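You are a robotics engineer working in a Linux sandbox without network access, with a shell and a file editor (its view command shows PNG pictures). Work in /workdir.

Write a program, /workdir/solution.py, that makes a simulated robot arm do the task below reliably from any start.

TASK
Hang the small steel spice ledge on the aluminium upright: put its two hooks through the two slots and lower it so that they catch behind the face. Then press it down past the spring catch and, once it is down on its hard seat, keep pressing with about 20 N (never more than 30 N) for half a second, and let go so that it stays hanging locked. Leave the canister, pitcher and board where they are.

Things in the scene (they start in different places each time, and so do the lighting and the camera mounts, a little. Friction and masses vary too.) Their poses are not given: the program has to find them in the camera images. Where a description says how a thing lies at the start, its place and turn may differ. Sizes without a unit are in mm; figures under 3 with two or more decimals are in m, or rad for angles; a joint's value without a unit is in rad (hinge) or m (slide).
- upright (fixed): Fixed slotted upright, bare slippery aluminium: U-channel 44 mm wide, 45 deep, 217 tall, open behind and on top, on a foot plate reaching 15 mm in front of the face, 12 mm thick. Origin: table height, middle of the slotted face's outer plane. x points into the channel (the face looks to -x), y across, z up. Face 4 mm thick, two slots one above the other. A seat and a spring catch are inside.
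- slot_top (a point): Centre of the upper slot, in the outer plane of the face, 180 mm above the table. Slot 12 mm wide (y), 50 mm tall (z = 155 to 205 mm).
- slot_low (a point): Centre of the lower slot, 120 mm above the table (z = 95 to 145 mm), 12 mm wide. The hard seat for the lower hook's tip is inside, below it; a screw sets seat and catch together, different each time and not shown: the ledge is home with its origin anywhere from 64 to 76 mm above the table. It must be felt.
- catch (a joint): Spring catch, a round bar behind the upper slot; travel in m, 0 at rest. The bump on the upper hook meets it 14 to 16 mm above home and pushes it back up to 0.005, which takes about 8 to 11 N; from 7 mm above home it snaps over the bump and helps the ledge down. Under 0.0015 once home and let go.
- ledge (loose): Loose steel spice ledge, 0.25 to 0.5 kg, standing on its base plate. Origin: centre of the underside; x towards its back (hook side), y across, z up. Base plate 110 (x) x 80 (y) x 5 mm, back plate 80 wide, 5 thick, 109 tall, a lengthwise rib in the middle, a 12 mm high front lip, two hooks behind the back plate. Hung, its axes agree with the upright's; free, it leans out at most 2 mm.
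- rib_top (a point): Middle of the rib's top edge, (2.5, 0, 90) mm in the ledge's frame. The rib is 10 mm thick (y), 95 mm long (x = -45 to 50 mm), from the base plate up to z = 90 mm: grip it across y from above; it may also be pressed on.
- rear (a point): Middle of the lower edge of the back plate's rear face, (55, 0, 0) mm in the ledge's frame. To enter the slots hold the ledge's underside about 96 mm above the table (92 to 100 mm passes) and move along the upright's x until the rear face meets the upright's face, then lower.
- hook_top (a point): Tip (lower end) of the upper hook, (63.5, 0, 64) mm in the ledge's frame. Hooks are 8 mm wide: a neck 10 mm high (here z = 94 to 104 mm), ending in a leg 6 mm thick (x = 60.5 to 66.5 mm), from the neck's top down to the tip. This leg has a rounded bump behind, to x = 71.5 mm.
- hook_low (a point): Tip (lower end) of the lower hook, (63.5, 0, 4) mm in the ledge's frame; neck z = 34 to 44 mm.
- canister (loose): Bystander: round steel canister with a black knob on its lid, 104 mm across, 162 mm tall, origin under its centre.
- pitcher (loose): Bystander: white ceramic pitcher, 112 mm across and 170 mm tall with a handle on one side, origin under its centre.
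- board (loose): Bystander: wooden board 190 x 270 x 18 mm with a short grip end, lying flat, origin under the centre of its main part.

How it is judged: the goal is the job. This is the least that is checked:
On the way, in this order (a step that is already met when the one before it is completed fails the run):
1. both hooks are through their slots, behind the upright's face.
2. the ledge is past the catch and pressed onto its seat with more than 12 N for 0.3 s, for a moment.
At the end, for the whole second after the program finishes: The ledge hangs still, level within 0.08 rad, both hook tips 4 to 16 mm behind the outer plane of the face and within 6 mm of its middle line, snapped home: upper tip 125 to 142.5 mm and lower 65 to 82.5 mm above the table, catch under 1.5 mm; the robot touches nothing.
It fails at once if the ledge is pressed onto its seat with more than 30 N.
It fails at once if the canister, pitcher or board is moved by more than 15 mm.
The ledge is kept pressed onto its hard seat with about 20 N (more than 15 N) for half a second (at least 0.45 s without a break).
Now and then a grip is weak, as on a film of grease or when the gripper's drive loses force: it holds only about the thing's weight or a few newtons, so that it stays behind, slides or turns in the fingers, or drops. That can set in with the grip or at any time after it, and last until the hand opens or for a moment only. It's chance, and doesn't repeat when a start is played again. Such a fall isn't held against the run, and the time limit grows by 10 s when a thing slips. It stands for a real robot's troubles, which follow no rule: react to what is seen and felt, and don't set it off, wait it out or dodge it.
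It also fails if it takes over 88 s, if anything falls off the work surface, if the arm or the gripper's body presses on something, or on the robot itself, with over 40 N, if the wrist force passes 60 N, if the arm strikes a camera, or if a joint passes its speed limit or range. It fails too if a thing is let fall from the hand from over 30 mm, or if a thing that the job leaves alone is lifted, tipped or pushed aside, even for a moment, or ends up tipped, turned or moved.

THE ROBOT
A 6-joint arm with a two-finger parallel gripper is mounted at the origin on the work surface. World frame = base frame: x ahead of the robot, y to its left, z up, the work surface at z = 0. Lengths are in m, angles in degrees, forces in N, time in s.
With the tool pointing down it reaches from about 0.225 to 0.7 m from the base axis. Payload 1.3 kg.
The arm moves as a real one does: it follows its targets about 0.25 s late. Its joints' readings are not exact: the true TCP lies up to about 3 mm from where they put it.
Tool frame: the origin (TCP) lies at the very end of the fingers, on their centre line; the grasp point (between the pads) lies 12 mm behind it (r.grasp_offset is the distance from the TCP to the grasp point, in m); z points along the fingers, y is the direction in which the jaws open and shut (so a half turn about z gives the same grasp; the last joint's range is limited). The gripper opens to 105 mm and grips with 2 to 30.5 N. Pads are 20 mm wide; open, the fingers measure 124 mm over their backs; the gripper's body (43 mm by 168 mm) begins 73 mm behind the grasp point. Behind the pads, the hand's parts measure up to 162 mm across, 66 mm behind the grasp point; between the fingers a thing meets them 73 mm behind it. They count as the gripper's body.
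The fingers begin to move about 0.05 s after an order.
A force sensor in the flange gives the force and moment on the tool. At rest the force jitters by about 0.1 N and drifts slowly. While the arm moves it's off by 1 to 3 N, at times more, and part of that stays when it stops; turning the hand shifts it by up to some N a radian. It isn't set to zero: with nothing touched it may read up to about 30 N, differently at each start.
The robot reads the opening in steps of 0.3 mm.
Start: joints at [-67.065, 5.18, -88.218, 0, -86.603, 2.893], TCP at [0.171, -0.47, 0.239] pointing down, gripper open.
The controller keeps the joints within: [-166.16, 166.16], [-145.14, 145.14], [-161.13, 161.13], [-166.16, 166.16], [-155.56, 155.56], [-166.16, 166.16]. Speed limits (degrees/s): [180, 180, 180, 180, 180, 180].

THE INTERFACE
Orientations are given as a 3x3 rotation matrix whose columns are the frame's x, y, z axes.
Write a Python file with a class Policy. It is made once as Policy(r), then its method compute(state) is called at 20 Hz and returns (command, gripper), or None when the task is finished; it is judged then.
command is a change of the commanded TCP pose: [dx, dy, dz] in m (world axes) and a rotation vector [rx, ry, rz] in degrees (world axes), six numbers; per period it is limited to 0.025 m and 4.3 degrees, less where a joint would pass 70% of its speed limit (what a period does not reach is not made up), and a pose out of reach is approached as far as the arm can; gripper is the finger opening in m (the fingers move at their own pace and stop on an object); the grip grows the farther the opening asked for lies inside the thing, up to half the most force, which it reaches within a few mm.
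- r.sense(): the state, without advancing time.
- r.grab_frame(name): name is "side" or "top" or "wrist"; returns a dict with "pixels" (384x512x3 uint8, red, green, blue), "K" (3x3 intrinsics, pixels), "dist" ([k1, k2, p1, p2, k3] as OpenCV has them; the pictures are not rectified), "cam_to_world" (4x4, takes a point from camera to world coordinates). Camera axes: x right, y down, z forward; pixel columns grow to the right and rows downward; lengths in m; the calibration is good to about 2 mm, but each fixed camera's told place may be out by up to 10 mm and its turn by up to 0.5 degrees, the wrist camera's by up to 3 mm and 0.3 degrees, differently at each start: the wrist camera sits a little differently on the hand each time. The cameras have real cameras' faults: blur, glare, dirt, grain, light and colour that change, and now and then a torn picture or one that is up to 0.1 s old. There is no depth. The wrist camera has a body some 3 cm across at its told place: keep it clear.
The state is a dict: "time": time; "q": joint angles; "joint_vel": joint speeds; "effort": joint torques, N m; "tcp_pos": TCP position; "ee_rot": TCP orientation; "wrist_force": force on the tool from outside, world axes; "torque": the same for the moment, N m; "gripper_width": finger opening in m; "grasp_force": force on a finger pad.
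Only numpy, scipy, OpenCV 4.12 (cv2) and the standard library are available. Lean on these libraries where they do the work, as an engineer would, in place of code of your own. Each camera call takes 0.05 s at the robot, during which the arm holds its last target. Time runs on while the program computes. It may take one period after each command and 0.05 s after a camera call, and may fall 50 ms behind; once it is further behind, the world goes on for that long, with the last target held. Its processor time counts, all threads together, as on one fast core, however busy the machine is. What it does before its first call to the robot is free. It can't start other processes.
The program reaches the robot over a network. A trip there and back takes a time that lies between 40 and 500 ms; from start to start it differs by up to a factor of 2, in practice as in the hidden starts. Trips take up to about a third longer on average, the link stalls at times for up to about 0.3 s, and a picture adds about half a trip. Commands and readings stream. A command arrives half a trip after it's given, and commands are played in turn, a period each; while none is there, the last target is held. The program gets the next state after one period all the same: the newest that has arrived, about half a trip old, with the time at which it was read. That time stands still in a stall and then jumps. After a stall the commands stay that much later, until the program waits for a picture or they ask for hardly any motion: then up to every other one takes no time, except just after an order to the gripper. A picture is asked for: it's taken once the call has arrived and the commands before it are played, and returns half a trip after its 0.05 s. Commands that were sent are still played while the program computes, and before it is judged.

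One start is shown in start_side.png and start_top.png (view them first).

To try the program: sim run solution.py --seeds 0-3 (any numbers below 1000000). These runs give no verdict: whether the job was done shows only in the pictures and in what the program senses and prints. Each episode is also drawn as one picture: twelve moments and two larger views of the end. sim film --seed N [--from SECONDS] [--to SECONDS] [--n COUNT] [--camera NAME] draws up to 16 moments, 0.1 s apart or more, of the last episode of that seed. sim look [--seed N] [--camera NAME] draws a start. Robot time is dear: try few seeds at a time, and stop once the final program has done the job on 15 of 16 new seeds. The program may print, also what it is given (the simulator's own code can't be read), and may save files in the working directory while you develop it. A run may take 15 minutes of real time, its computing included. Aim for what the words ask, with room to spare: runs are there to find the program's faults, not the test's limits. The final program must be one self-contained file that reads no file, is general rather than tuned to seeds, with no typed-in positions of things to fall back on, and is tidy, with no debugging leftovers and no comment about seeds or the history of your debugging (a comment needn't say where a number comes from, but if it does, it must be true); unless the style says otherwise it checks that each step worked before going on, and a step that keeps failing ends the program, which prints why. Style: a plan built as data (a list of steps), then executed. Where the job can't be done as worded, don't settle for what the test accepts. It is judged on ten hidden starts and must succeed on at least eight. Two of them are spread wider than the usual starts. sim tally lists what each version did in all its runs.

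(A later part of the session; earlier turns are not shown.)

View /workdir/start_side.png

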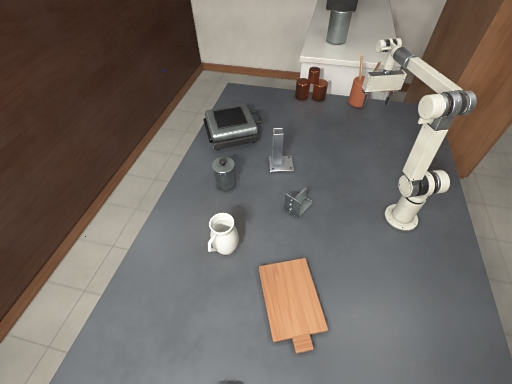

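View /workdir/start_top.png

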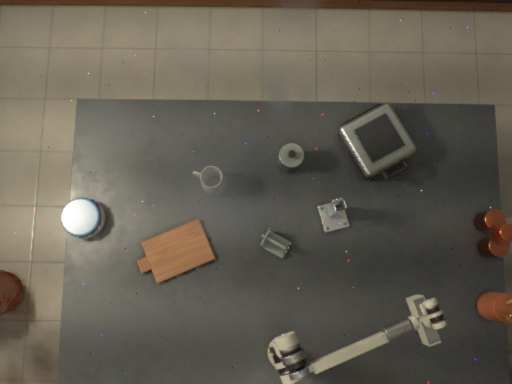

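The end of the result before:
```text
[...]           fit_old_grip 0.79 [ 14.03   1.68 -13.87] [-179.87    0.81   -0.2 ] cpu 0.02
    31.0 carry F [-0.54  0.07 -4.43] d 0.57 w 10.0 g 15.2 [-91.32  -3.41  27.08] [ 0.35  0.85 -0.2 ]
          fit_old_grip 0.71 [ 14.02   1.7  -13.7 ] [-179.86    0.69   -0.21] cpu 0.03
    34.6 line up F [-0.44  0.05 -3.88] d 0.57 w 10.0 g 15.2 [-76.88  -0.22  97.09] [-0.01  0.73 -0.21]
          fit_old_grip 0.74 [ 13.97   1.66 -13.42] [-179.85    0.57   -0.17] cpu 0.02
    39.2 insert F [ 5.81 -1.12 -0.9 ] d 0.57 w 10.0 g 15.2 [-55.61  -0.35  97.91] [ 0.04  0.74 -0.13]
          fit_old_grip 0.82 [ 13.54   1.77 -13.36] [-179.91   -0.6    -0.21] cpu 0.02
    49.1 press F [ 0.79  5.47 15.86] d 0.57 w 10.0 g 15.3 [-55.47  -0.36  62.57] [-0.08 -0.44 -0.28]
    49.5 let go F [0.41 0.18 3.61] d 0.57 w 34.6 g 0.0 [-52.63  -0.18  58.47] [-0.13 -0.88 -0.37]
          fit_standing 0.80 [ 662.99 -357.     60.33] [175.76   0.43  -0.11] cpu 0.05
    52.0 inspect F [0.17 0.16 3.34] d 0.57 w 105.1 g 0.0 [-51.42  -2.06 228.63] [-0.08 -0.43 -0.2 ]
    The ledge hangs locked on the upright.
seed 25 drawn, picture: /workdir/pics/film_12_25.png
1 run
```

```bash
cd /workdir; python3 dev/tr.py data/r291237.pkl carry 2 0 150 | tail -36; sim film --seed 25 --from 21.5 --to 24 --n 6 --camera top; sim film --seed 25 --from 21.8 --to 23.3 --n 6 --camera wrist
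```

View /workdir/pics/film_12_25.png

```text
20.89 [ -47.15 -165.36   40.61] [ -28.16 -217.76   40.26] [1.62 1.79 0.80] My 0.03 tilt 0.02 15.2
21.00 [ -48.94 -151.53   40.61] [ -35.85 -205.34   40.09] [-0.13 -0.08  1.64] My 0.03 tilt 0.03 15.2
21.09 [ -52.04 -138.09   40.61] [ -40.49 -193.90   39.94] [-0.03  0.87  0.81] My 0.02 tilt 0.03 15.2
21.18 [ -57.26 -125.43   40.61] [ -43.37 -182.97   39.82] [0.01 0.80 0.24] My -0.00 tilt 0.05 15.2
21.30 [ -64.30 -113.54   40.61] [ -46.55 -165.96   40.22] [-0.27  1.61  0.31] My 0.00 tilt 0.03 15.2
21.38 [ -71.63 -101.78   40.61] [ -48.54 -155.72   40.54] [-0.92 -0.36  0.03] My -0.01 tilt 0.02 15.2
21.49 [-77.69 -89.40  40.61] [ -52.73 -140.20   40.87] [-1.01 -0.62 -0.24] My -0.03 tilt 0.00 15.2
21.60 [-82.31 -76.35  40.61] [ -58.42 -126.49   41.04] [ 0.20 -0.30  0.31] My -0.01 tilt -0.00 15.2
21.69 [-86.59 -63.09  40.61] [ -64.27 -115.31   41.09] [-1.38 -0.88  0.38] My -0.00 tilt -0.01 15.2
21.78 [-91.06 -49.94  40.61] [ -70.24 -104.21   41.08] [0.79 1.38 1.15] My 0.03 tilt -0.02 15.2
21.89 [-94.35 -36.80  40.61] [-76.51 -90.71  40.98] [1.15 0.19 1.48] My 0.01 tilt -0.02 15.2
21.98 [-94.15 -23.96  40.61] [-80.73 -79.99  40.97] [ 0.09 -1.60  1.26] My 0.03 tilt -0.01 15.2
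22.09 [-89.40 -12.77  40.61] [-86.27 -64.71  41.01] [ 0.03  0.06 -0.22] My 0.01 tilt -0.01 15.2
22.19 [-82.33  -5.02  40.61] [-90.51 -51.54  41.04] [-0.27  0.83  0.29] My 0.01 tilt -0.02 15.2
22.30 [-76.75  -1.22  40.61] [-92.45 -38.06  40.62] [ 5.26 -5.22  3.44] My -0.81 tilt 0.07 15.4
22.38 [-74.37  -0.12  40.61] [-90.69 -33.37  38.90] [  9.60 -10.48   2.76] My -1.56 tilt 0.50 16.5
set down
22.49 [-74.06  -0.02  40.61] [-86.73 -23.02  36.97] [ 7.16 -9.68  1.79] My -1.19 tilt 0.65 19.6
22.59 [-74.06  -0.02  40.61] [-83.04 -15.18  35.07] [ 3.73 -8.62  2.23] My -0.47 tilt 0.54 22.1
22.69 [-74.06  -0.02  40.61] [-78.45 -11.28  33.94] [ 4.05 -8.31  1.35] My -0.62 tilt 0.68 22.8
22.79 [-74.06  -0.02  40.61] [-75.80  -9.15  33.67] [ 3.30 -8.57  1.01] My -0.62 tilt 0.72 22.8
22.90 [-74.06  -0.02  40.61] [-75.32  -5.13  34.44] [-1.03  0.91  0.72] My 0.28 tilt 0.44 16.0
22.99 [-74.06  -0.02  40.61] [-74.35  -0.45  37.06] [-0.22  0.54  0.27] My -0.01 tilt 0.19 15.2
23.08 [-74.06  -0.02  40.61] [-73.88   0.92  38.76] [ 0.08  0.61 -0.11] My -0.02 tilt 0.08 15.2
23.20 [-74.06  -0.02  40.61] [-73.75   0.96  39.92] [ 0.14  1.05 -0.17] My -0.01 tilt 0.01 15.2
23.30 [-74.06  -0.02  40.61] [-73.68   0.94  40.47] [-0.48  0.65  0.30] My -0.00 tilt -0.01 15.2
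23.62 [-74.06  -0.02  40.51] [-73.61   1.01  40.93] [0.16 0.64 1.04] My -0.01 tilt -0.04 15.2
23.70 [-74.06  -0.02  39.89] [-73.61   0.98  40.93] [0.25 0.68 0.88] My 0.00 tilt -0.04 15.2
23.82 [-74.06  -0.02  38.42] [-73.62   1.00  40.96] [0.47 0.69 0.92] My -0.00 tilt -0.04 15.2
23.92 [-74.06  -0.02  36.22] [-73.67   0.91  40.91] [0.14 0.63 0.99] My -0.01 tilt -0.04 15.2
24.02 [-74.06  -0.02  33.74] [-73.88   0.53  40.69] [0.29 0.59 0.57] My -0.02 tilt -0.05 15.2
24.12 [-74.06  -0.02  31.24] [-74.07   0.32  40.23] [-0.06  1.19  0.70] My -0.00 tilt -0.08 15.2
24.22 [-74.06  -0.02  28.74] [-74.23   0.23  39.28] [0.25 1.02 0.91] My -0.01 tilt -0.11 15.2
24.32 [-74.06  -0.02  26.24] [-74.43   0.21  38.06] [0.68 1.32 1.06] My 0.02 tilt -0.16 15.2
24.43 [-74.06  -0.02  23.74] [-74.67   0.26  36.65] [0.58 0.75 1.11] My 0.01 tilt -0.23 15.2
24.52 [-74.06  -0.02  21.24] [-74.89   0.38  35.38] [-0.34  1.32  0.70] My -0.03 tilt -0.29 15.2
picture: /workdir/pics/part_0_25.png
picture: /workdir/pics/part_1_25.png
```

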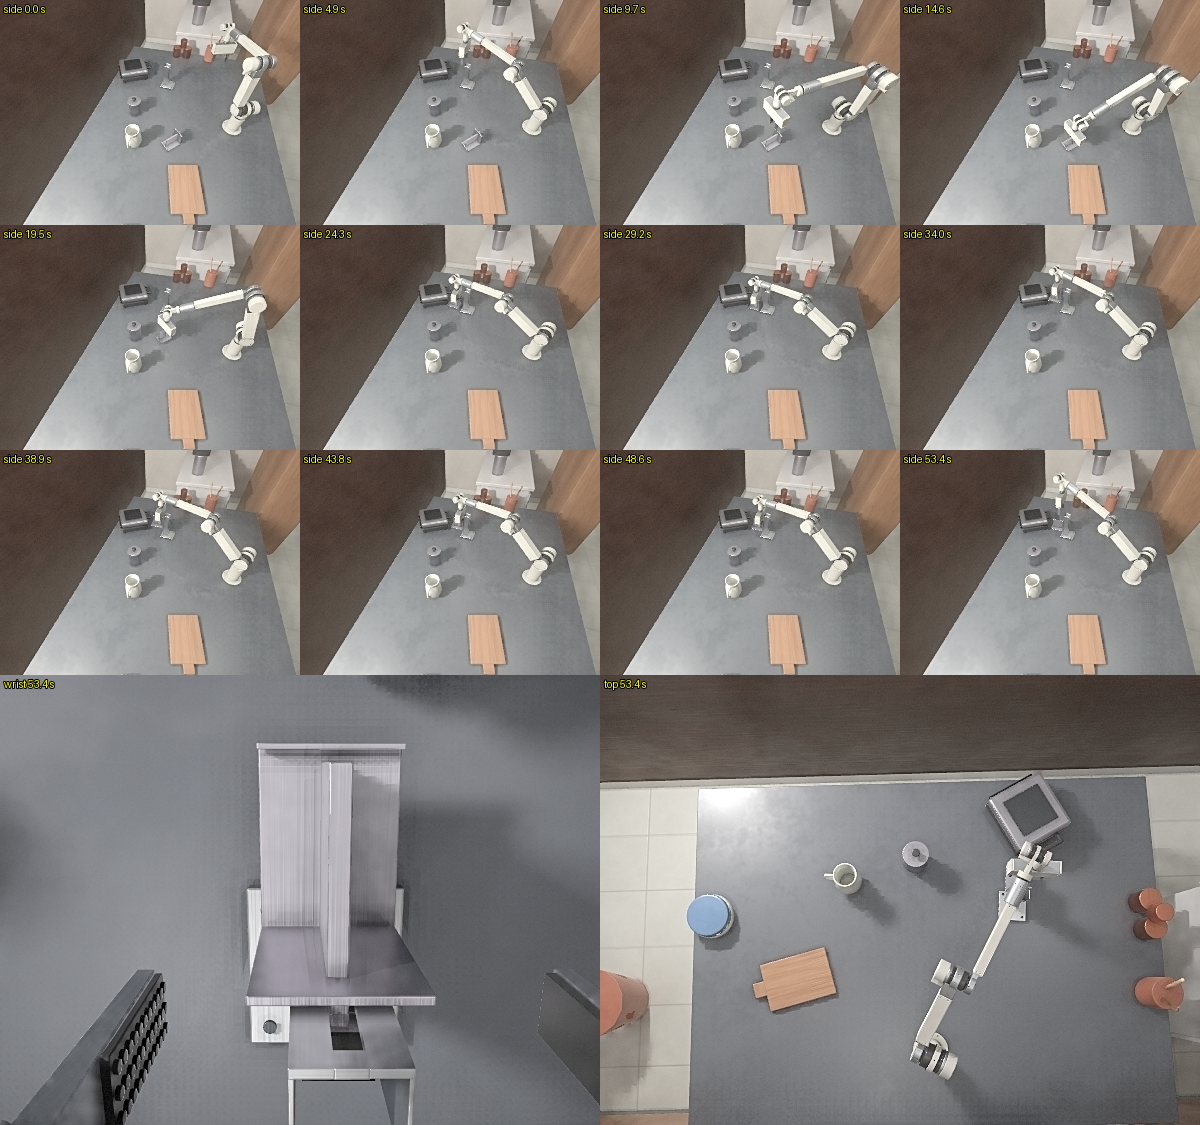

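View /workdir/pics/part_1_25.png

```bash
cd /workdir; python3 - <<'E'
import pickle,cv2,numpy as np,glob,sys
sys.path.insert(0,'.')
from solution import *
I=[]
for n in ['data/r291237.pkl','data/r314474.pkl','data/r281897.pkl']:
    L=pickle.load(open(n,'rb'));v=View([f for m,f in L['frames'] if m=='top'])
    xs,ys=np.meshgrid(1.2-np.arange(500)*.001,-.15-np.arange(500)*.001,indexing='ij')
    uv=v.project(np.dstack([xs,ys,xs*0+.08])).astype(np.float32)
    I.append(cv2.cvtColor(np.clip(cv2.remap(v.grey,uv,None,cv2.INTER_CUBIC)*1.6,0,255).astype(np.uint8),8))
s=cv2.resize(cv2.imread('start_side.png')[80:170,190:280],(500,500),interpolation=cv2.INTER_CUBIC)
t=cv2.resize(cv2.imread('pics/film_3_0.png')[770:890,970:1090],(500,500),interpolation=cv2.INTER_CUBIC)
f=pickle.load(open('data/p0.pkl','rb'))['side']
u=cv2.resize(f['pixels'][75:175,180:280,::-1],(500,500),interpolation=cv2.INTER_CUBIC)
cv2.imwrite('m.png',np.vstack([np.hstack(I),np.hstack([s,t,u])]))
E
```

View /workdir/m.png

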